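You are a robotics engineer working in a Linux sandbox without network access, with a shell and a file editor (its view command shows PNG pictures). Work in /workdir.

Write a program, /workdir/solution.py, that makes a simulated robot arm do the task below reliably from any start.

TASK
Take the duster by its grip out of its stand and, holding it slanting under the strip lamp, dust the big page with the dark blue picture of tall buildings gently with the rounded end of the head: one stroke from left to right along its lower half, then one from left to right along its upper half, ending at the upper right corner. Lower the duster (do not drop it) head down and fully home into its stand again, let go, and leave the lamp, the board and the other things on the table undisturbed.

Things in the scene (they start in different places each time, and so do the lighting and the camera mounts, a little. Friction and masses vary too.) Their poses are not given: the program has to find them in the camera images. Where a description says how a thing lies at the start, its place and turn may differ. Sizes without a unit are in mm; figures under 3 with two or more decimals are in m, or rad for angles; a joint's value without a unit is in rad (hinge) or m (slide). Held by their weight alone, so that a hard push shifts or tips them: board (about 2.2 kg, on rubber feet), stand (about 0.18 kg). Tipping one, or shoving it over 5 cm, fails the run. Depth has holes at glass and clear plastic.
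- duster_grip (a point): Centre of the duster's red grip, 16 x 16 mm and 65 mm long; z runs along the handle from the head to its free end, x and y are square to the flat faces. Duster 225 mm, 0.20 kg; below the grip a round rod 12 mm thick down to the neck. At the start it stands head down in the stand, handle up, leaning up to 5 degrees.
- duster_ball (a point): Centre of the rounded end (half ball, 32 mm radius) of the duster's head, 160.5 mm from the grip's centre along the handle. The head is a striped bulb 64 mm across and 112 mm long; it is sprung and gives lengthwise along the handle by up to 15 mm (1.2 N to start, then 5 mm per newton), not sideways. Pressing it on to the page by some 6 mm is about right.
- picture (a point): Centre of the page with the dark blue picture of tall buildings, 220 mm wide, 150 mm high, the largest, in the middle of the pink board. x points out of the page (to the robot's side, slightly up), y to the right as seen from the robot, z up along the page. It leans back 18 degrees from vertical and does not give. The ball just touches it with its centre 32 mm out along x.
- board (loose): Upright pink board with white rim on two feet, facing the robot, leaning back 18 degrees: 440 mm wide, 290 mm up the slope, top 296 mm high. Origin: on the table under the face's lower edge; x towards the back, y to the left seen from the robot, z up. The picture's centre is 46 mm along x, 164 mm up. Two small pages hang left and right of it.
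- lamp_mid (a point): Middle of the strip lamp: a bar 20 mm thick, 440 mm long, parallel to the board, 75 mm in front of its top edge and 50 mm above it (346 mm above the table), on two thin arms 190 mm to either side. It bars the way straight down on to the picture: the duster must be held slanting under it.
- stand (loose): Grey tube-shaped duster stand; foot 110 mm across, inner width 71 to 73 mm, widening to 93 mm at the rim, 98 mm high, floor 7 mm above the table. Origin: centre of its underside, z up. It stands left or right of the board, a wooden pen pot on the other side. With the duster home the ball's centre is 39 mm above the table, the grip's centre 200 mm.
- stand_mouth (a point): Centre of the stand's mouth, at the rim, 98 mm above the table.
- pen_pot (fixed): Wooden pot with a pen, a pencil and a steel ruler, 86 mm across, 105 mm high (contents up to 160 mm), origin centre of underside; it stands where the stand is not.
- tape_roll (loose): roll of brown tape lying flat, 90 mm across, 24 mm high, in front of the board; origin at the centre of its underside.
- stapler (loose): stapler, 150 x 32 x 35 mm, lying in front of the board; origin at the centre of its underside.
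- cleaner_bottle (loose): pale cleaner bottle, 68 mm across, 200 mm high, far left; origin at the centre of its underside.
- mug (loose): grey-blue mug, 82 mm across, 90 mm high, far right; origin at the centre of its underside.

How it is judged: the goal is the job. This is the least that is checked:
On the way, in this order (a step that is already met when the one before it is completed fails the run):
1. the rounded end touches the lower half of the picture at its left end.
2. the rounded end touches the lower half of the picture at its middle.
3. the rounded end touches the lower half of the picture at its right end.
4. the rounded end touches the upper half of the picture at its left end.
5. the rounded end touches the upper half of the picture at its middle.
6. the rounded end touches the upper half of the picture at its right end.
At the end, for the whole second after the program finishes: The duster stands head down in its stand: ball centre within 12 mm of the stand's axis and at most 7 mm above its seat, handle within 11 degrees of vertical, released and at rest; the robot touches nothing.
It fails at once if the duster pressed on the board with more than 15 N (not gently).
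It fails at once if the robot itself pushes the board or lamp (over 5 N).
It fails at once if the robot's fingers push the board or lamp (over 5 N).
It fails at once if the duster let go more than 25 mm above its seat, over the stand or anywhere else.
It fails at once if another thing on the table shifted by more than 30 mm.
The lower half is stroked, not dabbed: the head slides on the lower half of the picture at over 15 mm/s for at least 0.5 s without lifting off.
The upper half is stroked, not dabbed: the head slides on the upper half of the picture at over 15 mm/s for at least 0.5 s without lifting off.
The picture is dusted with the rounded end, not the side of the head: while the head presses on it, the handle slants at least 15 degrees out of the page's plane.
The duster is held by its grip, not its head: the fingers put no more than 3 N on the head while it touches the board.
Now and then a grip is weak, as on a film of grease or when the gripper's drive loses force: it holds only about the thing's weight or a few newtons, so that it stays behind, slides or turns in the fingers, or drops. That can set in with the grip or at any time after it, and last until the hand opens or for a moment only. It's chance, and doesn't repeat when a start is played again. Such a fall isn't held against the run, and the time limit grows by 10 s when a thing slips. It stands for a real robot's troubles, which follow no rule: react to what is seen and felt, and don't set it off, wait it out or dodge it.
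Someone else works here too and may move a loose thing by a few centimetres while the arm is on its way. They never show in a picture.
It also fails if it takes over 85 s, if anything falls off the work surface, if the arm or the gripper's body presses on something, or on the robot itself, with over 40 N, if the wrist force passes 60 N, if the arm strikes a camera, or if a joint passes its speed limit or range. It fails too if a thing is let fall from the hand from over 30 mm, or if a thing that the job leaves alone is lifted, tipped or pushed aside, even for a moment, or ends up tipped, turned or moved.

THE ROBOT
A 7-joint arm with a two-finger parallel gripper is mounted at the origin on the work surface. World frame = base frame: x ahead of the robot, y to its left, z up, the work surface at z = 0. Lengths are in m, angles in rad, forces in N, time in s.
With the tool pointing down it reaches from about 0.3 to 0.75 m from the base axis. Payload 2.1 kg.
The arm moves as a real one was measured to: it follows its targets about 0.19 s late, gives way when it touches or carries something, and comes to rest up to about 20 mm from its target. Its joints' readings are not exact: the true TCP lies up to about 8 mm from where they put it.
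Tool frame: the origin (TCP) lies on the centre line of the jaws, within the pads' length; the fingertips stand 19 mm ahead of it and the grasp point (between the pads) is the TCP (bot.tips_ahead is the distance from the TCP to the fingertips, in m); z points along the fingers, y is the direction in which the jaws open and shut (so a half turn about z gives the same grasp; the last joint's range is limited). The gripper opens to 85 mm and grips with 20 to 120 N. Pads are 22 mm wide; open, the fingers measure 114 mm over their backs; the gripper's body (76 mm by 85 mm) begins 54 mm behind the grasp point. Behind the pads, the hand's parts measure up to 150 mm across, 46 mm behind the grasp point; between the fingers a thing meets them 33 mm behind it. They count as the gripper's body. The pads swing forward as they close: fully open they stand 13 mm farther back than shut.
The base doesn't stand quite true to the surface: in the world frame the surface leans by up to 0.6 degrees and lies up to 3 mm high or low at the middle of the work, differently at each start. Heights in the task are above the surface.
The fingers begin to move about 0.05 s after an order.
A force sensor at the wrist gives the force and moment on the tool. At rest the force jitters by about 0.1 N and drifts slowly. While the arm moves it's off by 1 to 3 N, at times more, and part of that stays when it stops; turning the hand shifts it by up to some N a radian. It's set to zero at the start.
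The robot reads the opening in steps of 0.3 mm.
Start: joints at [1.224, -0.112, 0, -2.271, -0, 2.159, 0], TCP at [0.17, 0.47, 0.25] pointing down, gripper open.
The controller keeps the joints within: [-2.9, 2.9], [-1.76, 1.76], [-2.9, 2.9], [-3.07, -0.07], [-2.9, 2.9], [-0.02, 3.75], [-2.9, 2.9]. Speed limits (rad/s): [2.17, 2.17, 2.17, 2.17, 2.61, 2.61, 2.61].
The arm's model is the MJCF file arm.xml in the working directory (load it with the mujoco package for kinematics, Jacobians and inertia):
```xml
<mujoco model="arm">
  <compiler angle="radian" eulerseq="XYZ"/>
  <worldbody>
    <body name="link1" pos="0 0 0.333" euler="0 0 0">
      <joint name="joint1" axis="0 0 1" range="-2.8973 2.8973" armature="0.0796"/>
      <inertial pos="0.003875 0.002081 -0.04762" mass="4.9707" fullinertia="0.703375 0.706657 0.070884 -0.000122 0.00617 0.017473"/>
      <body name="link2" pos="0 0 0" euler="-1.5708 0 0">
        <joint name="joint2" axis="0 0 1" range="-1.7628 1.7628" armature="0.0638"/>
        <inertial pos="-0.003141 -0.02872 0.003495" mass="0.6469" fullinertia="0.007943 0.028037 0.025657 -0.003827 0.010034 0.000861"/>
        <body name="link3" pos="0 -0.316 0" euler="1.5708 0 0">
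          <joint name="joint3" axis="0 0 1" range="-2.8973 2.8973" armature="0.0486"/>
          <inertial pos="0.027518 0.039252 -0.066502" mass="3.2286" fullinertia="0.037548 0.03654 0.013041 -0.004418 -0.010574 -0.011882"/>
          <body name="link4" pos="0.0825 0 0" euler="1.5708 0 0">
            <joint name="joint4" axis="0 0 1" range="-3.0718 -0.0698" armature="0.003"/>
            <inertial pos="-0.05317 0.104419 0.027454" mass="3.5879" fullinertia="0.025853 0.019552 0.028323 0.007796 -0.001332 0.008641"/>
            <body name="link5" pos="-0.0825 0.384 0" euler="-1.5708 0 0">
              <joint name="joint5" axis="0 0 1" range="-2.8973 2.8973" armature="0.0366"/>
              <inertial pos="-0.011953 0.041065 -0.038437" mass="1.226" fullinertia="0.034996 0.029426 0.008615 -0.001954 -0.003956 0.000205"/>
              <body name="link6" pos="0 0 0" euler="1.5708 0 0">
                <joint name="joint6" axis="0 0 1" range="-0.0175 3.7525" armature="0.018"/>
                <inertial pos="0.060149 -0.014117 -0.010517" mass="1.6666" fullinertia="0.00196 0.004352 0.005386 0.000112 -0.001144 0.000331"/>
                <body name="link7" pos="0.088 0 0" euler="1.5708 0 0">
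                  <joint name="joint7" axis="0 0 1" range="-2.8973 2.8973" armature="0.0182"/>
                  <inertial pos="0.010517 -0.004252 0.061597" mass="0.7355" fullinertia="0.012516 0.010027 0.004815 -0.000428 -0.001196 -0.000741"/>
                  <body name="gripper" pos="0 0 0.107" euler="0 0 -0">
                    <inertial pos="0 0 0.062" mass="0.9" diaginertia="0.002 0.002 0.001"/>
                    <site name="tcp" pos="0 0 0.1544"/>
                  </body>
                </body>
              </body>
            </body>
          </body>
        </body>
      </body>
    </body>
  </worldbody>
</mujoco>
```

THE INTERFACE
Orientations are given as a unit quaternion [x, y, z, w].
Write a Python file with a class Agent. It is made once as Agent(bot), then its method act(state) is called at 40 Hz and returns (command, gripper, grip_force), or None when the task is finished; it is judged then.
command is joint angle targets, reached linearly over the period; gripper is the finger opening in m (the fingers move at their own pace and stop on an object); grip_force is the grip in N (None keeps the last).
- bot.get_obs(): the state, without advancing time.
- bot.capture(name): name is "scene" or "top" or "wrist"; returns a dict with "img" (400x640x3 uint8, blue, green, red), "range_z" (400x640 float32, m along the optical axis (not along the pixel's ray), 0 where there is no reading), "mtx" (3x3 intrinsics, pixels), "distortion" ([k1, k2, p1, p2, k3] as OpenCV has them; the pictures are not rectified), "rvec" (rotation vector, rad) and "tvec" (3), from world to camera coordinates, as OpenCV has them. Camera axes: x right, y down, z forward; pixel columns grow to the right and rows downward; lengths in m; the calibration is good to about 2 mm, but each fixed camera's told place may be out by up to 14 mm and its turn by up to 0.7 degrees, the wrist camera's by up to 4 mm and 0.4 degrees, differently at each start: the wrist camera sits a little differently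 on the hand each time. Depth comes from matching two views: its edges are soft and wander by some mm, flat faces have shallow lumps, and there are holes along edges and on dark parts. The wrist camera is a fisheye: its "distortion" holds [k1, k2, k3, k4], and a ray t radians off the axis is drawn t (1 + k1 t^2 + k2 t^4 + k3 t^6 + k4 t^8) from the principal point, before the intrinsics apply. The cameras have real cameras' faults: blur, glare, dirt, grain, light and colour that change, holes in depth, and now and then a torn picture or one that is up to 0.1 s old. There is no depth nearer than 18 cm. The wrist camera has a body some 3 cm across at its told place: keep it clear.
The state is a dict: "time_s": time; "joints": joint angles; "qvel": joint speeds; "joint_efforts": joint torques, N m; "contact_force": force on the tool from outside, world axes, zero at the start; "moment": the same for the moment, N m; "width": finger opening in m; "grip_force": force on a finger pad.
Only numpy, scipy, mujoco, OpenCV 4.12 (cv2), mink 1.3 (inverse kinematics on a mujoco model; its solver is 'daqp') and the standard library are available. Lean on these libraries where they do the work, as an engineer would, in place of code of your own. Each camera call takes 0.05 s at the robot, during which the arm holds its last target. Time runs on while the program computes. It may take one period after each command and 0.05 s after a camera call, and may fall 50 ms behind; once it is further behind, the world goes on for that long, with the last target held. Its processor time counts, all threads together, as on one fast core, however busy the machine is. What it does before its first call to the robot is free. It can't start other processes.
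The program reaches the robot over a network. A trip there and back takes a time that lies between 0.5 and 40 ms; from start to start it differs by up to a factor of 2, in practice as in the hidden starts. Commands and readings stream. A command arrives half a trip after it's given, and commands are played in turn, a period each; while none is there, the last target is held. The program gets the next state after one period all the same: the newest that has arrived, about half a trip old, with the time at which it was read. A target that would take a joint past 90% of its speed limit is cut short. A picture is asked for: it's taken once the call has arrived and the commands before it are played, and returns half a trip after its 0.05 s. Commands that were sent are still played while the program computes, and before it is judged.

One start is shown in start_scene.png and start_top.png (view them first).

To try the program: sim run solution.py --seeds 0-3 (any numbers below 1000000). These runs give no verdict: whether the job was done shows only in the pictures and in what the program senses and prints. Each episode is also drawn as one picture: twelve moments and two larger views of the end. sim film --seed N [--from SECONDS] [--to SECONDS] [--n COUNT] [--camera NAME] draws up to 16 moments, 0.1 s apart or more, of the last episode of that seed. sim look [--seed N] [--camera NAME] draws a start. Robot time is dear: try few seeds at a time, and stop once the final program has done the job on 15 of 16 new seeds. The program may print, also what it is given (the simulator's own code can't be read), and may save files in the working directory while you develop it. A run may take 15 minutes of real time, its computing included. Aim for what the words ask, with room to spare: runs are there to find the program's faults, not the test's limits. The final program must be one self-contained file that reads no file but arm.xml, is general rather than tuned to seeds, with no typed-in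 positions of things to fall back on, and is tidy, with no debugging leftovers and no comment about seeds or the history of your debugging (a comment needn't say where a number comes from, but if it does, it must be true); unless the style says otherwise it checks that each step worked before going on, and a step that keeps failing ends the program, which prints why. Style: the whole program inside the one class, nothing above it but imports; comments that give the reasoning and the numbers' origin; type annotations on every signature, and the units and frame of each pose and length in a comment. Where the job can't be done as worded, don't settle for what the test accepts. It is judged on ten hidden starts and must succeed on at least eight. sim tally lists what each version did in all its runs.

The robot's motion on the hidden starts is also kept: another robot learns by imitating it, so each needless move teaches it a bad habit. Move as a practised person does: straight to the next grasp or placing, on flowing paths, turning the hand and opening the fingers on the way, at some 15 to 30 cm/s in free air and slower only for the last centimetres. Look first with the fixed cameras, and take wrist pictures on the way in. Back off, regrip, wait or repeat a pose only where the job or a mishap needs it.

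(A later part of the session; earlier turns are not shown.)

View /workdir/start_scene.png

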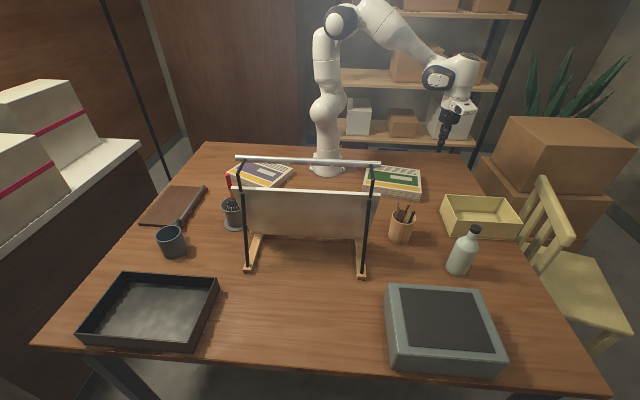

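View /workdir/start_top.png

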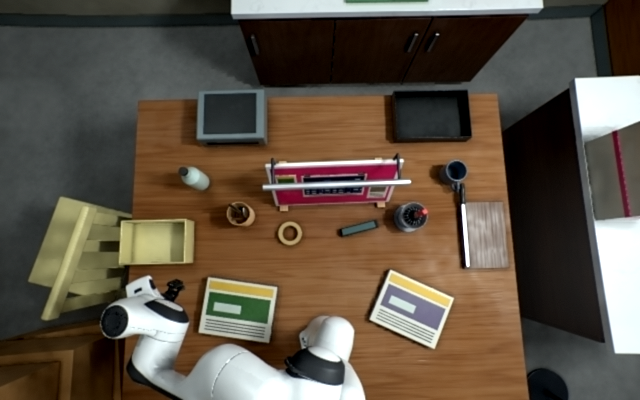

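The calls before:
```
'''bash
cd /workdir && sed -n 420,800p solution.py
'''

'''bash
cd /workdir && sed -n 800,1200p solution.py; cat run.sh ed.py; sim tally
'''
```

```text
            # The tube leaves 4 mm all round: a last look as the head enters the funnel.
            yield from self._follow(1.2)
            self._look_again(sight, (yield from self._glance()), most=0.006)
            if (yield from self._set_down()) < 0.018:
                break
            self._move(upright(self.CARRY_HEIGHT), 0.15)
        else:
            raise self.GiveUp("the duster does not go into its stand")
        yield from self._let_go()

    def _set_down(self) -> Steps:
        """Follows the plan down to its end, or until something resists; returns how far (m) above
        that end the hand has stopped."""
        goal = self._planned()[2]
        free = self.force[2]

        def blocked() -> bool:
            # More than the head's spring bears (4.2 N) and the sensor errs by when moving slowly.
            return self.state["contact_force"][2] - free > 6.0

        yield from self._until(lambda: self._left() == 0 or blocked())
        tcp, axes = self._tool(self.state["joints"])
        height = (tcp + axes @ self.tip)[2]
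        if blocked():
            self._halt()
            self._shift(self._raised(np.zeros(6), height - self._planned()[2]), 0.1)
        return height - goal

    def _let_go(self) -> Steps:
        """Opens and backs off along the fingers."""
        self.held = None
        self.opening = self.OPENING
        end = self.now + 1.0
        yield from self._until(lambda: self.state["width"] > 0.024 or self.now > end)
        yield from self._follow()
        self._steer(np.zeros(3))
        pose = self._planned()
        self._move(pose - np.r_[0.075 * self._axes(pose)[:, 2], 0, 0, 0], 0.18, ramp=0.3)
        yield from self._follow(0.05)

    def _locate(self) -> Steps:
        """With the hand empty, finds the duster in its stand or on the table; True if it is home."""
        if self._near(self._planned(), self.stand, 0.17):
            standing = False
            for _ in range(self.TRIES):
                found = self._find_home((yield from self._glance()))
                if found is not None:
                    (self.stand, duster), standing = found, True
                    off = duster.ball - self.stand - self.SEAT_HEIGHT * self.UP
                    # Resting on the tube's wall, it leans up to some 9 degrees.
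                    if (np.hypot(*off[:2]) < 0.01 and off[2] < 0.006
                            and duster.axis[2] > np.cos(np.radians(10))):
                        return True
            if standing:
                return False
        # It has fallen. From high up, a little back from the spot, the camera sees all round it.
        spot = self._planned()[:2]
        reach = np.linalg.norm(spot)
        self._travel(np.r_[spot / reach * max(reach - 0.05, 0.36), 0.38, 0, 0, 0])
        yield from self._follow()
        for _ in range(self.TRIES):
            yield from self._wait(0.2)
            view = yield from self._glance()
            last, self.lying = self.lying, self._find_lying(view)
            if last and self.lying and np.linalg.norm(last.ball - self.lying.ball) < 0.005:
                return False
            if self.lying is None and self._find_grip(view) is not None:
                return False
        raise self.GiveUp("the fallen duster cannot be found at rest")

    def _take_stock(self) -> Steps:
        """After a slip: stops, leaves the page, and sees whether the duster is still in the hand."""
        if self.pressing:
            self._lift_off()
        else:
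            self._halt()
        held, self.held, self.gripped = self.held, None, None
        yield from self._follow()
        for _ in range(self.TRIES):
            if self.state["width"] < 0.009:
                break
            seen = self._find_in_hand((yield from self._glance()))
            if seen is not None:
                held = seen
                break
        if self.state["width"] < 0.009:
            self.opening = self.OPENING
            self._steer(np.zeros(3))
            yield from self._wait(0.4)  # the fingers open, the duster comes to rest
        else:
            self.held, self.opening, self.unseen = held, 0.0, 0
            self._steer(held.ball)

    def _pick_off_table(self) -> Steps:
        """Pinches the lying duster's grip from above and lifts it so lightly held that it swings
        head down between the pads; then grips hard. Backs off if a finger lands on something."""
        duster, self.lying = self.lying, None
        jaws = np.cross(self.UP, duster.axis)
        jaws /= np.linalg.norm(jaws)

        def leaning(tcp: np.ndarray, lean: float) -> np.ndarray:
            """The less rolled pose at `tcp` (world, m), fingers `lean` (rad) towards the head."""
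            fingers = Rotation.from_rotvec(lean * jaws).apply(-self.UP)
            return min((self._pose(tcp, np.c_[np.cross(y, fingers), y, fingers])
                        for y in (jaws, -jaws)), key=lambda pose: abs(pose[5]))

        self.opening = 0.032  # slim, for the things that may lie next to it
        grip = duster.ball + self.GRIP_ALONG * duster.axis
        above = leaning(grip + 0.11 * self.UP, 0)
        if self._room([above, leaning(grip, 0)]).min() < 0.008 or np.hypot(*grip[:2]) < 0.28:
            raise self.GiveUp("the fallen duster lies where the hand cannot get at it")
        self._travel(above)
        yield from self._follow()
        grip = self._pinch_spot((yield from self._glance()), duster)
        self._move(leaning(grip + 0.04 * self.UP, 0), 0.12)
        self._move(leaning(grip, 0), 0.04)
        if (yield from self._set_down()) > 0.008:
            self._move(above, 0.12)
            return
        axes = self._axes(self._planned())
        yield from self._close(self.Duster(axes.T @ (duster.ball - grip), axes.T @ duster.axis))
        self._steer(np.zeros(3))

        def pinch() -> float:
            """Eases the opening towards the light pinch, and returns the pad force's excess (N).
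            The pads give 1 mm for 60 N; too little force is made up for faster than too much."""
            excess = self.state["grip_force"] - self.PINCH
            self.opening += (0.15 if excess > -1 else 0.6) * excess / 60e3
            return excess

        # Off the table first, gripping hard, so that the grip squares up in the pads.
        self._move(self._raised(self._planned(), 0.012), 0.05)
        yield from self._follow()
        self.opening = self.state["width"]
        end = self.now + 2.5
        yield from self._until(lambda: pinch() < 2 or self.now > end)
        # Friction stops the swing some 30 degrees short of hanging, so the hand leans to meet it;
        # that needs 0.39 m of reach for the elbow.
        reach = np.hypot(*grip[:2])
        top = leaning(np.r_[grip[:2] * max(0.39 / reach, 1), 0.31], np.radians(25))
        self._move(top, 0.12, ramp=0.6)
        while self._left() > 0:
            pinch()
            yield from self._wait(0.01)
        self.opening = 0.0
        yield from self._wait(0.3)
        for _ in range(self.TRIES):
            seen = self._find_in_hand((yield from self._glance()))
            if seen is not None:
                self.held = seen
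                self._steer(seen.ball)
                return
        raise self.GiveUp("the wrist camera does not show the duster hanging in the hand")

    def _pinch_spot(self, view: View, duster: Duster) -> np.ndarray:
        """Where (TCP, world, m) to pinch the lying duster's grip, from a near picture: fingertips
        just off the table, and clear of whatever lies next to it."""
        grip = duster.ball + self.GRIP_ALONG * duster.axis
        points = view.points[self._near(view.points, grip, 0.15)]
        table = self._table_level(points) or 0.0
        points = points[(points[:, 2] > table + 0.007) & (points[:, 2] < 0.1)]
        side = np.cross(self.UP, duster.axis) / np.hypot(*duster.axis[:2])
        own = self._distance(self.duster_map, points, *duster) < 0.009
        on_grip = points[own & (np.abs((points - grip) @ duster.axis) < 0.025)]
        if len(on_grip) > 50:
            grip = grip + side * np.mean(np.percentile((on_grip - grip) @ side, (5, 95)))

        def room(spot: np.ndarray) -> float:
            """The open fingers cover 22 by 61 mm; over 6 mm of room gains nothing."""
            offsets = np.abs((points[~own] - spot) @ np.c_[np.cross(side, self.UP), side])
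            gaps = np.sort(np.r_[(offsets - (0.011, 0.0305)).max(1), [1] * 10])
            return min(gaps[9], 0.006)  # the nearest few may be stray points

        spot = max((grip + along * duster.axis + aside * side for aside in (0, -0.004, 0.004)
                    for along in (0.004, -0.008, 0.016, -0.018)), key=room)
        spot[2] = max(spot[2], table + self.bot.tips_ahead + 0.003)
        return spot

    def _home_in(self, sight: Callable[[View], np.ndarray | None], agree: float = 0.005) -> Steps:
        """Steers the end of the plan to the pose that `sight` reads from wrist pictures, until two
        in a row agree to `agree` (m): one alone may be torn or stale, or the thing be moved."""
        seen = False
        for _ in range(3 * self.TRIES):
            change = self._look_again(sight, (yield from self._glance()))
            if change is not None and seen and change < agree:
                return True
            seen = seen or change is not None
            yield from self._wait(0.15)
        return False

    def _look_again(self, sight: Callable[[View], np.ndarray | None], view: View,
                    most: float = np.inf) -> float | None:
        """Shifts the plan's end to what one picture says, unless that is over `most` (m) away;
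        returns how far (m), if it says anything."""
        pose = sight(view)
        if pose is None:
            return None
        change = pose - self._planned()
        distance = np.linalg.norm(change[:3])
        if distance < most:
            self._shift(change)
        return distance

    def _check_held(self, view: View, touching: bool = False) -> float | None:
        """Measures the duster in the hand; raises Slipped if it has moved there or cannot be seen
        twice running. While `touching` the page, returns how far the head is pressed in (m)."""
        seen = self._fit_held(self._in_tool(view), self.held)
        if seen is None:
            seen = self._find_in_hand(view)
        self.unseen = self.unseen + 1 if seen is None else 0
        if self.unseen:
            if self.unseen > 1:
                raise self.Slipped("the head is not seen in the hand")
            return None
        squeeze = (seen.ball - self.held.ball) @ self.held.axis if touching else 0.0
        self.held = self.Duster(seen.ball - squeeze * seen.axis, seen.axis)
        # A brief slip, up to some 8 degrees, is just allowed for; a lasting one goes much farther.
        if self.gripped and (np.linalg.norm(self.held.ball - self.gripped.ball) > 0.024
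                             or not -0.006 < squeeze < 0.02):
            raise self.Slipped("the duster has moved in the fingers")
        return squeeze

    # ------------------------------------------------------------------ keeping clear

    def _room(self, poses: np.ndarray) -> np.ndarray:
        """For each pose, the gap (m) from hand and duster to the board and the lamp."""
        balls = self.HAND
        if self.held is not None:
            head = [(*self.held.ball + along * self.held.axis, self.BALL_RADIUS) for along in (0, 0.04)]
            balls = np.vstack([balls, head])
        centres = np.array([pose[:3] + (balls[:, :3] - self.tip) @ self._axes(pose).T
                            for pose in poses]) - self.page.centre
        front = self.page.axes[:, 0] * (1, 1, 0) / np.linalg.norm(self.page.axes[:2, 0])
        level = np.c_[front, np.cross(self.UP, front), self.UP]
        gaps = [np.linalg.norm((np.abs(centres @ axes - middle) - half).clip(0), axis=2)
                for axes, (middle, half) in ((self.page.axes, self.BOARD_BOX), (level, self.LAMP_BOX))]
        return (np.minimum(*gaps) - balls[:, 3]).min(1)

    def _roomiest(self, poses: list[np.ndarray]) -> np.ndarray:
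        """Of poses at the stand, the least rolled one that passes board and lamp at about 3.5 cm
        all the way up and down. The roll already planned is slightly preferred."""
        planned = self._planned()[5]

        def cost(pose: np.ndarray) -> float:
            room = self._room([self._raised(pose, rise) for rise in (-0.06, 0, 0.06)]).min()
            return (abs(pose[5]) + 0.5 * abs(pose[5] - planned) + (max(0.035 - room, 0) / 0.01) ** 2
                    + 100 * (abs(pose[5]) > 2.6))  # the last joint's range
        return min(poses, key=cost) if len(poses) > 1 else poses[0]

    def _travel(self, goal: np.ndarray) -> None:
        """Plans the way to a pose: straight if that keeps 4 cm from board and lamp (less next to an
        end that is nearer itself), else by the smallest swing out in front of the board that does."""
        start = self._planned()
        ends = np.array([start, goal])
        end_rooms = self._room(ends) - 0.004
        front = np.r_[self.page.axes[:2, 0], 0, 0, 0, 0]
        best, best_spare = None, -np.inf
        for swing in np.arange(0, 0.2, 0.03):
            for share in (0.5, 0.2, 0.8) if swing else (0.5,):
                via = start + share * (goal - start) + swing * front
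                way = np.r_[np.linspace(start, via, 8), np.linspace(via, goal, 8)]
                from_ends = np.linalg.norm(way[:, None, :3] - ends[:, :3], axis=2)
                need = (end_rooms + 0.12 * from_ends).min(1).clip(max=0.04)
                spare = (self._room(way) - need).min()
                if spare > best_spare:
                    best, best_spare = (via if swing else None), spare
            if best_spare >= 0:
                break
        if best is not None:
            self._move(best)
        self._move(goal)

    # ------------------------------------------------------------------ seeing

    def _capture(self, name: str) -> View:
        shot = self.bot.capture(name)
        self.state = self.bot.get_obs()
        self.now = self.state["time_s"]
        depth = shot["range_z"]
        if name not in self.rays:
            # The lens is smooth, so every fourth ray is computed and the rest interpolated.
            rows, columns = depth.shape
            grid = np.dstack(np.meshgrid(np.arange(1.5, columns, 4), np.arange(1.5, rows, 4)))
            undistort = cv2.fisheye.undistortPoints if name == "wrist" else cv2.undistortPoints
            flat = undistort(grid.reshape(-1, 1, 2), shot["mtx"], shot["distortion"])
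            flat = cv2.resize(flat.reshape(grid.shape), (columns, rows))
            self.rays[name] = np.dstack([flat, np.ones_like(depth)]).astype(np.float32)
        turn = cv2.Rodrigues(shot["rvec"])[0].T
        eye = -turn @ shot["tvec"]
        local = self.rays[name] * np.where(depth > 0, depth, np.float32("nan"))[..., None]
        points = cv2.transform(local, np.c_[turn, eye])
        return self.View(shot["img"], self.rays[name], points, eye, turn)

    def _glance(self, name: str = "wrist") -> Steps:
        """A picture on the move. The target rests for about 0.09 s meanwhile, so it is first
        sent half that far ahead, and the arm glides on."""
        self.lead = 0.045
        yield
        self.lead = 0.0
        return self._capture(name)

    def _hand_of(self, view: View) -> tuple[np.ndarray, np.ndarray]:
        """The TCP (world, m) and the tool's axes at the moment of a wrist picture."""
        axes = view.turn @ self.mount[1].T
        return view.eye - axes @ self.mount[0], axes

    def _in_tool(self, view: View) -> np.ndarray:
        """The depth points of a wrist picture within the duster's reach: tool frame, m."""
        tcp, axes = self._hand_of(view)
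        points = view.points[:, 200:440].reshape(-1, 3) - tcp.astype(np.float32)
        return points[np.einsum("ij,ij->i", points, points) < 0.25 ** 2] @ axes

    def _in_world(self, view: View, duster: Duster) -> Duster:
        """A duster in the tool frame, in the world at the moment of a wrist picture."""
        tcp, axes = self._hand_of(view)
        return self.Duster(tcp + axes @ duster.ball, axes @ duster.axis)

    @staticmethod
    def _square_to(axis: np.ndarray) -> np.ndarray:
        """Two unit vectors square to `axis` and to each other."""
        return np.linalg.svd(axis[None])[2][1:]

    @staticmethod
    def _near(points: np.ndarray, place: np.ndarray, radius: float) -> np.ndarray:
        """Mask of the points within a level distance (m) of a place."""
        return (points[..., 0] - place[0]) ** 2 + (points[..., 1] - place[1]) ** 2 < radius ** 2

    @staticmethod
    def _thin(points: np.ndarray, count: int) -> np.ndarray:
        return points[::len(points) // count + 1]

    @classmethod
    def _plane(cls, points: np.ndarray) -> tuple[np.ndarray, np.ndarray]:
        """A point on, and the upward normal of, the plane on which most of the points lie."""
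        points = kept = cls._thin(points, 2000).astype(float)
        for _ in range(6):
            middle = kept.mean(0)
            normal = np.linalg.eigh(np.cov(kept.T))[1][:, 0]
            off = np.abs((points - middle) @ normal)
            kept = points[off < 2.5 * np.median(off)]
        return middle, normal * np.sign(normal[2])

    def _overview(self, name: str) -> View:
        """A fixed camera's picture, with heights counted from the table: the camera's error in
        pitch and height, up to 2 cm, drops out."""
        view = self._capture(name)
        sample = view.points[::4, ::4]
        table = self._near(sample, np.array([0.5, 0]), 0.45) & (np.abs(sample[..., 2]) < 0.04)
        middle, normal = self._plane(sample[table])
        view.points[..., 2] = view.points @ normal.astype(np.float32) - middle @ normal
        return view

    @staticmethod
    def _redness(image: np.ndarray) -> np.ndarray:
        """(R - G) / (R + G) less a share of the blue-green difference: high on the grip, and
        low both on wood and the orange rod (too little blue) and on the pink board (too much)."""
        blue, green, red = cv2.split(image.astype(np.float32))
        return (red - green - 1.5 * np.abs(blue - green)) / (red + green + 20)

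    def _find_page(self, view: View, slack: float = 0.017) -> Page | None:
        """The page frame, from the pink face's plane and its lower and side edges. None unless
        the face shows its full width to within `slack` (m)."""
        hue, saturation, value = cv2.split(cv2.cvtColor(view.image, cv2.COLOR_BGR2HSV))
        pink = ((hue >= 150) | (hue <= 1)) & (saturation > 75) & (value > 35)
        points = view.points[pink]
        known = np.abs(points[:, 2] - 0.16) < 0.15
        known &= self._near(points, np.zeros(2), 1.0) & (points[:, 0] > 0.3)
        if known.sum() < 300:
            return None
        known &= self._near(points, np.median(points[known], 0), 0.4)
        middle, out = self._plane(points[known])
        if abs(np.arcsin(out[2]) - np.radians(18)) > np.radians(5):
            return None
        right = np.cross([0, 0, 1], out)
        right /= np.linalg.norm(right)
        sheet = np.c_[right, np.cross(out, right)]
        # Patches of pink that lie on the plane count whole, with their pixels that have no depth.
        labels = cv2.connectedComponents(pink.astype(np.uint8))[1][pink]
        on_plane = known & (np.abs((points - middle) @ out) < 0.008)
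        sizes = np.bincount(labels)
        votes = np.bincount(labels, on_plane)
```

```text
        votes = np.bincount(labels, on_plane)
        sure = votes > 0.1 * votes.max()
        # The held head cuts off a patch and shadows its depth: failing those, take the patches
        # without depth too that are as bluish as the rest (the red grip is not).
        blue, green, red = view.image[pink].T.astype(np.float32)
        bluish = np.bincount(labels, (blue - green) / red) / sizes.clip(1)
        shadowed = (sizes > 60) & (bluish > 0.6 * bluish[votes.argmax()])
        shadowed &= np.bincount(labels, ~np.isnan(points[:, 2]) & ~on_plane) < 0.1 * sizes
        rays = view.rays[pink] @ view.turn.T
        hits = view.eye + rays * ((middle - view.eye) @ out / (rays @ out))[:, None]
        flat = ((hits - middle) @ sheet).astype(np.float32)
        within = (np.abs(flat) < (self.PINK_WIDTH, 0.25)).all(1)
        for patches in (sure, sure | shadowed):
            corners = cv2.boxPoints(cv2.minAreaRect(flat[patches[labels] & within]))
            lower = corners[np.argsort(corners[:, 1])[:2]]
            left_end, right_end = middle + lower[np.argsort(lower[:, 0])] @ sheet.T
            width = np.linalg.norm(right_end - left_end)
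            right = (right_end - left_end) / width
            if abs(width - self.PINK_WIDTH) < slack and abs(right[2]) < 0.06:
                up = np.cross(out, right)
                centre = (left_end + right_end) / 2 + self.PINK_BELOW_CENTRE * up
                return self.Page(centre + self.PAGE_PROUD * out, np.c_[out, right, up])
        return None

    def _find_grip(self, view: View) -> np.ndarray | None:
        """The place (world, m) of the reddest patch at the standing duster's grip height, off the
        board and within reach."""
        level = np.abs(view.points[..., 2] - self.SEAT_HEIGHT - self.GRIP_ALONG) < 0.045
        level &= self._near(view.points, np.zeros(2), 0.85) & (view.points[..., 0] > 0.2)
        if not level.any():
            return None
        redness = self._redness(view.image[level][None])[0] - 0.12
        points, redness = view.points[level][redness > 0], redness[redness > 0]
        middle, half = self.BOARD_BOX
        free = (np.abs((points - self.page.centre) @ self.page.axes - middle) - half).max(1) > 0.015
        points, redness = self._thin(points[free], 400), self._thin(redness[free], 400)
        if len(points) < 5:
            return None
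        close = np.linalg.norm(points[:, None, :2] - points[None, :, :2], axis=2) < 0.04
        return np.median(points[close[(close @ redness ** 2).argmax()]], 0).astype(float)

    @staticmethod
    def _table_level(points: np.ndarray) -> float | None:
        """The table's height (world, m) among points of which most low ones lie on it."""
        low = points[np.abs(points[:, 2]) < 0.025, 2]
        return float(np.median(low)) if len(low) > 100 else None

    def _distance_map(self, outline: tuple[tuple[float, float], ...]) -> np.ndarray:
        """Signed distance (m) to a turned shape, on a grid of height by radius."""
        corners = (np.array(outline) - (0, self.OUTLINE_FLOOR)) / self.OUTLINE_CELL
        solid = np.zeros((700, 260), np.uint8)
        cv2.fillPoly(solid, [np.round(corners).astype(np.int32)], 1)
        signed = ndimage.distance_transform_edt(1 - solid) - ndimage.distance_transform_edt(solid)
        return ndimage.gaussian_filter(signed + 0.5, 1) * self.OUTLINE_CELL

    def _distance(self, shape: np.ndarray, points: np.ndarray, base: np.ndarray,
                  axis: np.ndarray) -> np.ndarray:
        """Signed distances (m) from points to a turned shape that stands at `base` along `axis`."""
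        offsets = points - base
        height = offsets @ axis
        radius = np.sqrt(np.abs(np.einsum("ij,ij->i", offsets, offsets) - height ** 2))
        cells = np.array([height - self.OUTLINE_FLOOR, radius]) / self.OUTLINE_CELL
        return ndimage.map_coordinates(shape, cells, order=1, mode="nearest")

    def _find_stand(self, view: View, guess: np.ndarray, duster: Duster | None = None
                    ) -> np.ndarray | None:
        """The centre of the stand's underside (world, m), within 7 cm of `guess`. `duster` (world)
        is the one in the hand, whose points are left out."""
        points = view.points[self._near(view.points, guess, 0.14)]
        if duster is not None:
            points = points[self._distance(self.duster_map, points, *duster) > 0.006]
        level = self._table_level(points)
        if level is None:
            return None
        # Points of the funnel vote for the centres that would put them on it.
        funnel = self._thin(points[np.abs(points[:, 2] - level - 0.092) < 0.009], 300)
        if len(funnel) < 40:
            return None
        steps = np.arange(-0.07, 0.0701, 0.004)
        centres = np.dstack(np.meshgrid(steps, steps)).reshape(-1, 2)
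        centres = (centres[np.hypot(*centres.T) < 0.07] + guess[:2]).astype(np.float32)
        radii = np.hypot(centres[:, :1] - funnel[:, 0], centres[:, 1:] - funnel[:, 1])
        wanted = 0.047 - 0.55 * (level + self.RIM_HEIGHT - funnel[:, 2])
        start = np.r_[centres[(np.abs(radii - wanted) < 0.0035).sum(1).argmax()], level]
        wall = self._near(points, start, 0.057) & ~self._near(points, start, 0.034)
        wall = self._thin(points[wall & (np.abs(points[:, 2] - level - 0.06) < 0.045)], 500)
        if len(wall) < 40:
            return None
        up = np.array([0., 0., 1.])
        fit = least_squares(
            lambda base: np.r_[self._distance(self.stand_map, wall, base, up), base[2] - level],
            start, loss="cauchy", f_scale=0.0015, x_scale=0.001, xtol=1e-4, max_nfev=15)
        good = wall[np.abs(fit.fun[:-1]) < 0.003] - fit.x
        sectors = np.unique(np.floor(np.arctan2(good[:, 1], good[:, 0]) / np.radians(20)))
        return fit.x if len(good) > 0.6 * len(wall) and len(sectors) >= 7 else None

    def _fit_duster(self, points: np.ndarray, guess: Duster, pivot: np.ndarray | None = None
                    ) -> tuple[Duster, float]:
        """The duster fitted to depth points, and the share of them that lie on it. The handle is
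        drawn to `pivot` (m, the points' frame), if given: the head alone fixes its slant poorly."""
        points = self._thin(points, 500)
        across = self._square_to(guess.axis)

        def moved(change: np.ndarray) -> Agent.Duster:
            axis = guess.axis + change[3:] @ across / self.GRIP_ALONG
            return self.Duster(guess.ball + change[:3], axis / np.linalg.norm(axis))

        def misfit(change: np.ndarray) -> np.ndarray:
            duster = moved(change)
            off = self._distance(self.duster_map, points, *duster)
            off = 0.002 * np.sign(off) * np.sqrt(np.log1p((off / 0.002) ** 2))  # Cauchy loss
            if pivot is None:
                return off
            return np.r_[off, 0.7 * np.cross(pivot - duster.ball, duster.axis)]

        duster = moved(least_squares(misfit, np.zeros(5), x_scale=0.005, ftol=1e-3, max_nfev=15).x)
        return duster, np.mean(np.abs(self._distance(self.duster_map, points, *duster)) < 0.003)

    def _find_standing(self, view: View, stand: np.ndarray) -> Duster | None:
        """The duster (world) in the stand at `stand` (world, m)."""
        points = view.points[self._near(view.points, stand, 0.034)]
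        points = points[np.abs(points[:, 2] - stand[2] - 0.18) < 0.095]
        handle = points[points[:, 2] > stand[2] + 0.15]
        if len(handle) < 30:
            return None
        ball = stand + (0, 0, self.SEAT_HEIGHT)
        axis = np.median(handle, 0) - ball
        duster, share = self._fit_duster(points, self.Duster(ball, axis / np.linalg.norm(axis)))
        return duster if share > 0.7 and duster.axis[2] > 0.97 else None

    def _find_home(self, view: View) -> tuple[np.ndarray, Duster] | None:
        """The stand's base (world, m) and the duster in it (world): where the stand was last, or,
        if it has been moved far, under the red grip."""
        for guess in (lambda: self.stand, lambda: self._find_grip(view)):
            place = guess()
            stand = None if place is None else self._find_stand(view, place)
            duster = None if stand is None else self._find_standing(view, stand)
            if duster is not None:
                return stand, duster
        return None

    def _fit_held(self, points: np.ndarray, guess: Duster) -> Duster | None:
        """The duster in the hand near `guess`, from depth points; all in the tool frame."""
        points = points[self._distance(self.duster_map, points, *guess) < 0.014]
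        # Only the head's shoulder and the rod: the rounded end may be next to page or stand.
        points = points[(points - guess.ball) @ guess.axis > 0.025]
        if len(points) < 400:
            return None
        duster, share = self._fit_duster(points, guess, np.zeros(3))
        # Farther out, the handle's end would have left the pads.
        return duster if share > 0.65 and np.linalg.norm(duster.ball) < 0.215 else None

    def _find_in_hand(self, view: View) -> Duster | None:
        """The duster (tool frame), however it has turned and slid between the pads."""
        points = self._in_tool(view)
        guesses = [self.Duster(along * down, -down)
                   for turn in np.radians(np.arange(-60, 31, 5))
                   for down in [np.array([np.sin(turn), 0, np.cos(turn)])]
                   for along in np.arange(0.155, 0.216, 0.01)]
        sample = self._thin(points, 1500)
        duster = self._fit_held(points, max(guesses, key=lambda guess: np.sum(
            np.abs(self._distance(self.duster_map, sample, *guess)) < 0.005)))
        return duster and self._fit_held(points, duster)

    def _find_lying(self, view: View) -> Duster | None:
        """The duster (world) with its head on the table. The head's top, 6 to 7 cm up, is the
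        broadest patch at that height with nothing taller by it; the handle is sought all round."""
        points = view.points[self._near(view.points, view.eye, 0.38)]
        table = self._table_level(points)
        if table is None:
            return None
        points = points[points[:, 2] > table + 0.007]
        tall = KDTree(self._thin(points[points[:, 2] > table + 0.085, :2], 2000))
        tops = self._thin(points[np.abs(points[:, 2] - table - 0.066) < 0.012], 1000)
        tops = tops[tall.query(tops[:, :2])[0] > 0.02]
        if len(tops) < 20:
            return None
        close = np.linalg.norm(tops[:, None] - tops[None], axis=2) < 0.03
        head = tops[close[close.sum(1).argmax()]].mean(0) - 0.026 * self.UP
        points = points[self._near(points, head, 0.2) & (points[:, 2] < 0.2)]
        # The handle is the one narrow ridge that runs out from the head.
        offsets = points[~self._near(points, head, 0.075)] - head
        best, handle = 0, None
        for turn in np.radians(np.arange(0, 360, 2)):
            along = offsets[:, :2] @ (np.cos(turn), np.sin(turn))
            aside = np.abs(offsets[:, :2] @ (-np.sin(turn), np.cos(turn)))
            ridge, flanks = ((along > 0) & (along < 0.17) & band
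                             for band in (aside < 0.009, np.abs(aside - 0.018) < 0.005))
            if ridge.sum() - flanks.sum() > best:
                best, handle = ridge.sum() - flanks.sum(), offsets[ridge]
        if handle is None:
            return None
        axis = np.median(handle, 0) - 0.005 * self.UP
        axis /= np.linalg.norm(axis)
        duster = self.Duster(head - 0.02 * axis, axis)
        for margin in (0.015, 0.01, 0.007):
            near = points[self._distance(self.duster_map, points, *duster) < margin]
            if len(near) < 300:
                return None
            duster, share = self._fit_duster(near, duster)
        return duster if share > 0.7 and duster.ball[2] - table > 0.025 else None

    def _find_flat(self, view: View, duster: Duster) -> tuple[np.ndarray | None, float]:
        """The normal (world) of a flat face of the grip, and its misfit: the turn about the handle at which
        the box's outline best matches the red patch. Depth is too soft to show it."""
        centre = duster.ball + self.GRIP_ALONG * duster.axis
        seen = (centre - view.eye) @ view.turn
        rays = view.rays[::4, ::4]
        nearest = np.abs(rays[..., 0] - seen[0] / seen[2]) + np.abs(rays[..., 1] - seen[1] / seen[2])
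        row, column = 4 * np.array(np.unravel_index(nearest.argmin(), nearest.shape))
        window = np.s_[max(row - 50, 0):row + 50, max(column - 50, 0):column + 50]
        # Three times finer, so that the edge is traced between the pixels.
        redness, rays = (cv2.resize(part, None, fx=3, fy=3) for part in
                         (self._redness(view.image[window]), view.rays[window]))
        level = np.median(redness[np.linalg.norm(rays - seen / seen[2], axis=2) < 0.004 / seen[2]])
        patch = (redness > level / 2).astype(np.uint8)
        patch = cv2.morphologyEx(patch, cv2.MORPH_OPEN, np.ones((7, 7), np.uint8))
        contours = cv2.findContours(patch, cv2.RETR_EXTERNAL, cv2.CHAIN_APPROX_NONE)[0]
        if not level > 0.1 or not contours:
            return None, np.inf
        edge = self._thin(max(contours, key=cv2.contourArea)[:, 0], 150)
        edge = rays[edge[:, 1], edge[:, 0], :2]
        first, second = self._square_to(duster.axis)
        box = np.array(np.meshgrid(*[(-half, half) for half in self.GRIP_HALF])).reshape(3, 8).T
        costs = []
        spins = np.radians(np.arange(0, 90, 5))
        for spin in spins:
            flat = np.cos(spin) * first + np.sin(spin) * second
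            corners = (centre + box @ [flat, np.cross(duster.axis, flat), duster.axis]
                       - view.eye) @ view.turn
            hull = cv2.convexHull((corners[:, :2] / corners[:, 2:]).astype(np.float32))[:, 0]
            normals = (np.roll(hull, -1, 0) - hull) @ [[0, -1], [1, 0]]
            normals /= np.linalg.norm(normals, axis=1)[:, None]
            # A free shift and swelling of the outline absorb the fit's error and the blur.
            slack = np.zeros(3)
            for _ in range(4):
                outside = (edge - slack[:2]) @ normals.T - np.sum(hull * normals, 1) - slack[2]
                off = outside.max(1) * seen[2] / 0.0005  # in half millimetres at the grip
                weight = 1 / np.sqrt(1 + off ** 2)
                slopes = np.c_[normals[outside.argmax(1)], np.ones(len(edge))]
                slack += np.linalg.lstsq(slopes * weight[:, None], outside.max(1) * weight)[0]
            costs.append(np.mean(np.log1p(off ** 2)) + (slack[2] * seen[2] / 0.002) ** 2)
        spin = spins[np.argmin(costs)]
        return np.cos(spin) * first + np.sin(spin) * second, min(costs)

    # ------------------------------------------------------------------ moving

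    def _tool(self, joints: np.ndarray) -> tuple[np.ndarray, np.ndarray]:
        """The TCP (world, m) and the tool's axes for joint angles."""
        self.probe.qpos[:] = joints
        mujoco.mj_kinematics(self.model, self.probe)
        return self.probe.site_xpos[0].copy(), self.probe.site_xmat[0].reshape(3, 3).copy()

    @staticmethod
    def _axes(pose: np.ndarray) -> np.ndarray:
        """The tool's axes (tool to world) in a pose."""
        swing, tilt, roll = (cv2.Rodrigues(np.array(turn, float))[0] for turn in (
            (0, 0, np.arctan2(pose[1], pose[0])), (pose[3], pose[4], 0), (0, 0, pose[5])))
        return swing @ tilt @ roll @ np.diag([1., -1., -1.])

    def _pose(self, tcp: np.ndarray, axes: np.ndarray) -> np.ndarray:
        """The pose with the TCP at `tcp` (world, m) and these tool axes."""
        point = tcp + axes @ self.tip
        turn = Rotation.from_matrix(self._axes(np.r_[point, 0, 0, 0]) @ np.diag([1, -1, -1])).inv()
        turn = turn * Rotation.from_matrix(axes @ np.diag([1, -1, -1]))
        _, _, z, w = turn.as_quat(canonical=True)
        roll = 2 * np.arctan2(z, w)
        return np.r_[point, (turn * Rotation.from_rotvec([0, 0, -roll])).as_rotvec()[:2], roll]

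    def _planned(self, time: float = np.inf) -> np.ndarray:
        """The planned pose at a time (by default, in the end): the sum of the legs. Each has a
        steady speed between two smooth ramps, so legs whose ramps overlap round their corner."""
        def ramped(since: float, ramp: float) -> float:
            part = min(max(since / ramp, 0.0), 1.0)
            return ramp * (part ** 3 - part ** 4 / 2) + max(since - ramp, 0.0)

        pose = self.origin.copy()
        for start, duration, ramp, change in self.legs:
            since = min(time - start, duration + ramp)
            pose += change * (ramped(since, ramp) - ramped(since - duration, ramp)) / duration
        return pose

    def _move(self, pose: np.ndarray, speed: float = CRUISE, ramp: float = RAMP) -> None:
        """Adds a leg to `pose` at `speed` (m/s), blended with the end of the one before."""
        change = pose - self._planned()
        duration = max(np.linalg.norm(change[:3]) / speed,
                       np.linalg.norm(change[3:]) / self.TURN_SPEED, ramp)
        start = max([self.now] + [begin + time for begin, time, _, _ in self.legs])
        self.legs.append((start, duration, ramp, change))

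    def _shift(self, change: np.ndarray, time: float = 0.2) -> None:
        """Corrects the whole plan by a change of pose, from now on."""
        duration = max(time, np.linalg.norm(change[:3]) / 0.12,
                       np.linalg.norm(change[3:]) / self.TURN_SPEED)
        self.legs.insert(0, (self.now, duration, time, change))

    @staticmethod
    def _raised(pose: np.ndarray, rise: float) -> np.ndarray:
        """The pose `rise` (m) higher."""
        return pose + (0, 0, rise, 0, 0, 0)

    def _halt(self) -> None:
        """Drops the plan and slows to a stop within 0.2 s."""
        pose = self._planned(self.now)
        velocity = (self._planned(self.now + 0.01) - pose) / 0.01
        # The second half of a leg that is at full speed just now.
        self.origin = pose - 0.1 * velocity
        self.legs = [(self.now - 0.2, 0.2, 0.2, 0.2 * velocity)]

    def _steer(self, tip: np.ndarray) -> None:
        """Makes `tip` (tool frame, m) the steered point. The plan must have run out."""
        pose = self._planned()
        axes = self._axes(pose)
        tcp = pose[:3] - axes @ self.tip
        self.tip = tip
        self.origin, self.legs = self._pose(tcp, axes), []

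    def _left(self) -> float:
        """Seconds until the plan runs out."""
        return max([0.0] + [start + time + ramp - self.now for start, time, ramp, _ in self.legs])

    def _until(self, done: Callable[[], bool]) -> Steps:
        """Follows the plan until `done`, minding the duster in the fingers, and giving way while the
        board pushes back with over 7.5 N, half the limit."""
        while not done():
            yield
            if self.held and self.state["width"] < 0.009:
                raise self.Slipped("the fingers are empty")
            if self.gripped:
                if self.now - self.firm_at > 0.25:
                    raise self.Slipped("the grip has lost its force")
                out = self.page.axes[:, 0]
                if (self.state["contact_force"] - self.unloaded) @ out > 7.5:
                    self._shift(np.r_[0.002 * out, 0, 0, 0], 0.05)

    def _follow(self, left: float = 0.0) -> Steps:
        """Follows the plan until `left` seconds of it remain."""
        yield from self._until(lambda: self._left() <= left)

    def _wait(self, time: float) -> Steps:
        end = self.now + time
        yield from self._until(lambda: self.now >= end)

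    def _servo(self) -> np.ndarray:
        """Joint targets that make the soft arm keep to the plan: the plan's joints, plus the
        spring stretch that damping, inertia, friction and the load need, plus feedback."""
        time = max(self.now + self.lead, self.trail[-1][0] + 0.005)
        step = time - self.trail[-1][0]
        # The plan is slowed where it would run a joint fast, and put off where a joint could not
        # make up for a picture in one period: a target cut short in one joint would bend the path.
        fastest = np.abs(self.rate).max() + 1e-6
        pace = min(self.TURN_SPEED / fastest, 1.0)
        advance = min(pace * step, self.LONGEST_STEP / fastest)
        self.legs = [(start + step - advance, *rest) for start, *rest in self.legs]
        pose = self._planned(time)
        axes = self._axes(pose)
        self.reach.set_target(mink.SE3.from_rotation_and_translation(
            mink.SO3.from_matrix(axes), pose[:3] - axes @ self.tip))
        for _ in range(2):
            velocity = mink.solve_ik(self.arm, [self.reach, self.posture], self.PERIOD, "daqp",
                                     damping=1e-4, limits=self.limits)
            self.arm.integrate_inplace(velocity, self.PERIOD)
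        joints = self.arm.q
        self.rate = (joints - self.trail[-1][1]) / advance
        speed = pace * self.rate
        self.acceleration += 0.6 * ((speed - self.speed) / max(step, self.PERIOD) - self.acceleration)
        self.speed = speed
        self.trail.append((time, joints))

        data = self.arm.data
        jacobian, at_load = np.zeros((6, 7)), np.zeros((3, 7))
        flange = self.model.body("gripper").id
        mujoco.mj_jacBody(self.model, data, jacobian[:3], jacobian[3:], flange)
        mujoco.mj_crb(self.model, data)
        torque = np.zeros(7)
        mujoco.mj_mulM(self.model, data, torque, self.acceleration)
        torque += (self.JOINT_DAMPER + jacobian.T @ self.FLANGE_DAMPER @ jacobian) @ speed
        torque += 0.9 * self.FRICTION * np.tanh(speed / 0.02)
        if self.held is not None:
            # The duster's 2 N, taken to act half way from the TCP to the ball.
            mujoco.mj_jac(self.model, data, at_load, None, pose[:3] - axes @ self.tip / 2, flange)
            torque += 2.0 * at_load[2]
        if self.pressing:
            # The page pushes back with some 3.5 N, building up over the first 4 mm.
            out = self.page.axes[:, 0]
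            ball = pose[:3] + axes @ (self.held.ball - self.tip)
            depth = self.BALL_RADIUS - (ball - self.page.centre) @ out
            mujoco.mj_jac(self.model, data, at_load, None, ball, flange)
            torque -= 3.5 * np.clip(depth / 0.004, 0, 1) * out @ at_load
        spring = self.JOINT_SPRING + jacobian.T @ self.FLANGE_SPRING @ jacobian

        times, trail = zip(*self.trail)
        due = np.array([np.interp(self.now - self.DELAY, times, one) for one in np.array(trail).T])
        error = due - self.state["joints"]
        # The trim is bounded so that a blocked arm leans on the obstacle only lightly.
        self.trim += self.TRIM_RATE * self.PERIOD * error.clip(-0.02, 0.02)
        self.trim = self.trim.clip(-0.05, 0.05)
        target = joints + np.linalg.solve(spring, torque) + self.GAIN * error + self.trim
        change = target.clip(*(self.model.jnt_range + (0.02, -0.02)).T) - self.target
        self.target = self.target + change / max(np.abs(change).max() / 0.048, 1.0)
        return self.target
#!/bin/bash
# usage: run.sh seeds [inject file]
cat solution.py devtail.py $2 > dev.py
sim run dev.py --seeds $1 | tee last.txt
python - <<'P'
import re,os
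seed=None
for l in open('last.txt'):
    m=re.match(r'seed (\d+):',l)
    if m: seed=m[1]
    m=re.search(r'data/run_\d+.pkl',l)
    if m: os.rename(m[0],f'data/r{seed}.pkl')
P
s=open('/workdir/solution.py').read()
def rep(a,b):
    global s
    assert s.count(a)==1,(a,s.count(a));s=s.replace(a,b)
def cut(a,b,new):
    global s
    i=s.index(a);j=s.index(b,i);s=s[:i]+new+s[j:]
def save(): open('/workdir/solution.py','w').write(s)
versions 1-4: 10 runs
version 5, dev.py: 3 runs, on seeds 0-2; peak wrist force 6 N, highest fall 1 mm, largest shift of a thing to be left alone 0 mm
version 6, dev.py: 6 runs, on seeds 3-8; peak wrist force 6 N, highest fall 0 mm, largest shift of a thing to be left alone 0 mm
version 7, dev.py: 1 runs, on seeds 8; peak wrist force 6 N, highest fall 0 mm, largest shift of a thing to be left alone 0 mm
version 8, dev.py: 1 runs, on seeds 6; peak wrist force 4 N, highest fall 40 mm, largest shift of a thing to be left alone 0 mm
version 9, dev.py: 1 runs, on seeds 6; peak wrist force 5 N, highest fall 81 mm, largest shift of a thing to be left alone 1 mm
version 10, dev.py: 1 runs, on seeds 6; peak wrist force 32 N, highest fall 71 mm, largest shift of a thing to be left alone 20 mm
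version 11, dev.py: 1 runs, on seeds 6; peak wrist force 6 N, highest fall 79 mm, largest shift of a thing to be left alone 0 mm
version 12, dev.py: 1 runs, on seeds 10; peak wrist force 5 N, highest fall 0 mm, largest shift of a thing to be left alone 0 mm
version 13, dev.py: 1 runs, on seeds 11; peak wrist force 6 N, highest fall 11 mm, largest shift of a thing to be left alone 0 mm
version 14, dev.py: 1 runs, on seeds 12; peak wrist force 5 N, highest fall 100 mm, largest shift of a thing to be left alone 5 mm
version 15, dev.py: 8 runs, on seeds 20-27; peak wrist force 6 N, highest fall 11 mm, largest shift of a thing to be left alone 0 mm
version 16, dev.py: 7 runs, on seeds 21,23,27-31; peak wrist force 7 N, highest fall 0 mm, largest shift of a thing to be left alone 0 mm
The program as it stands hasn't run.
```

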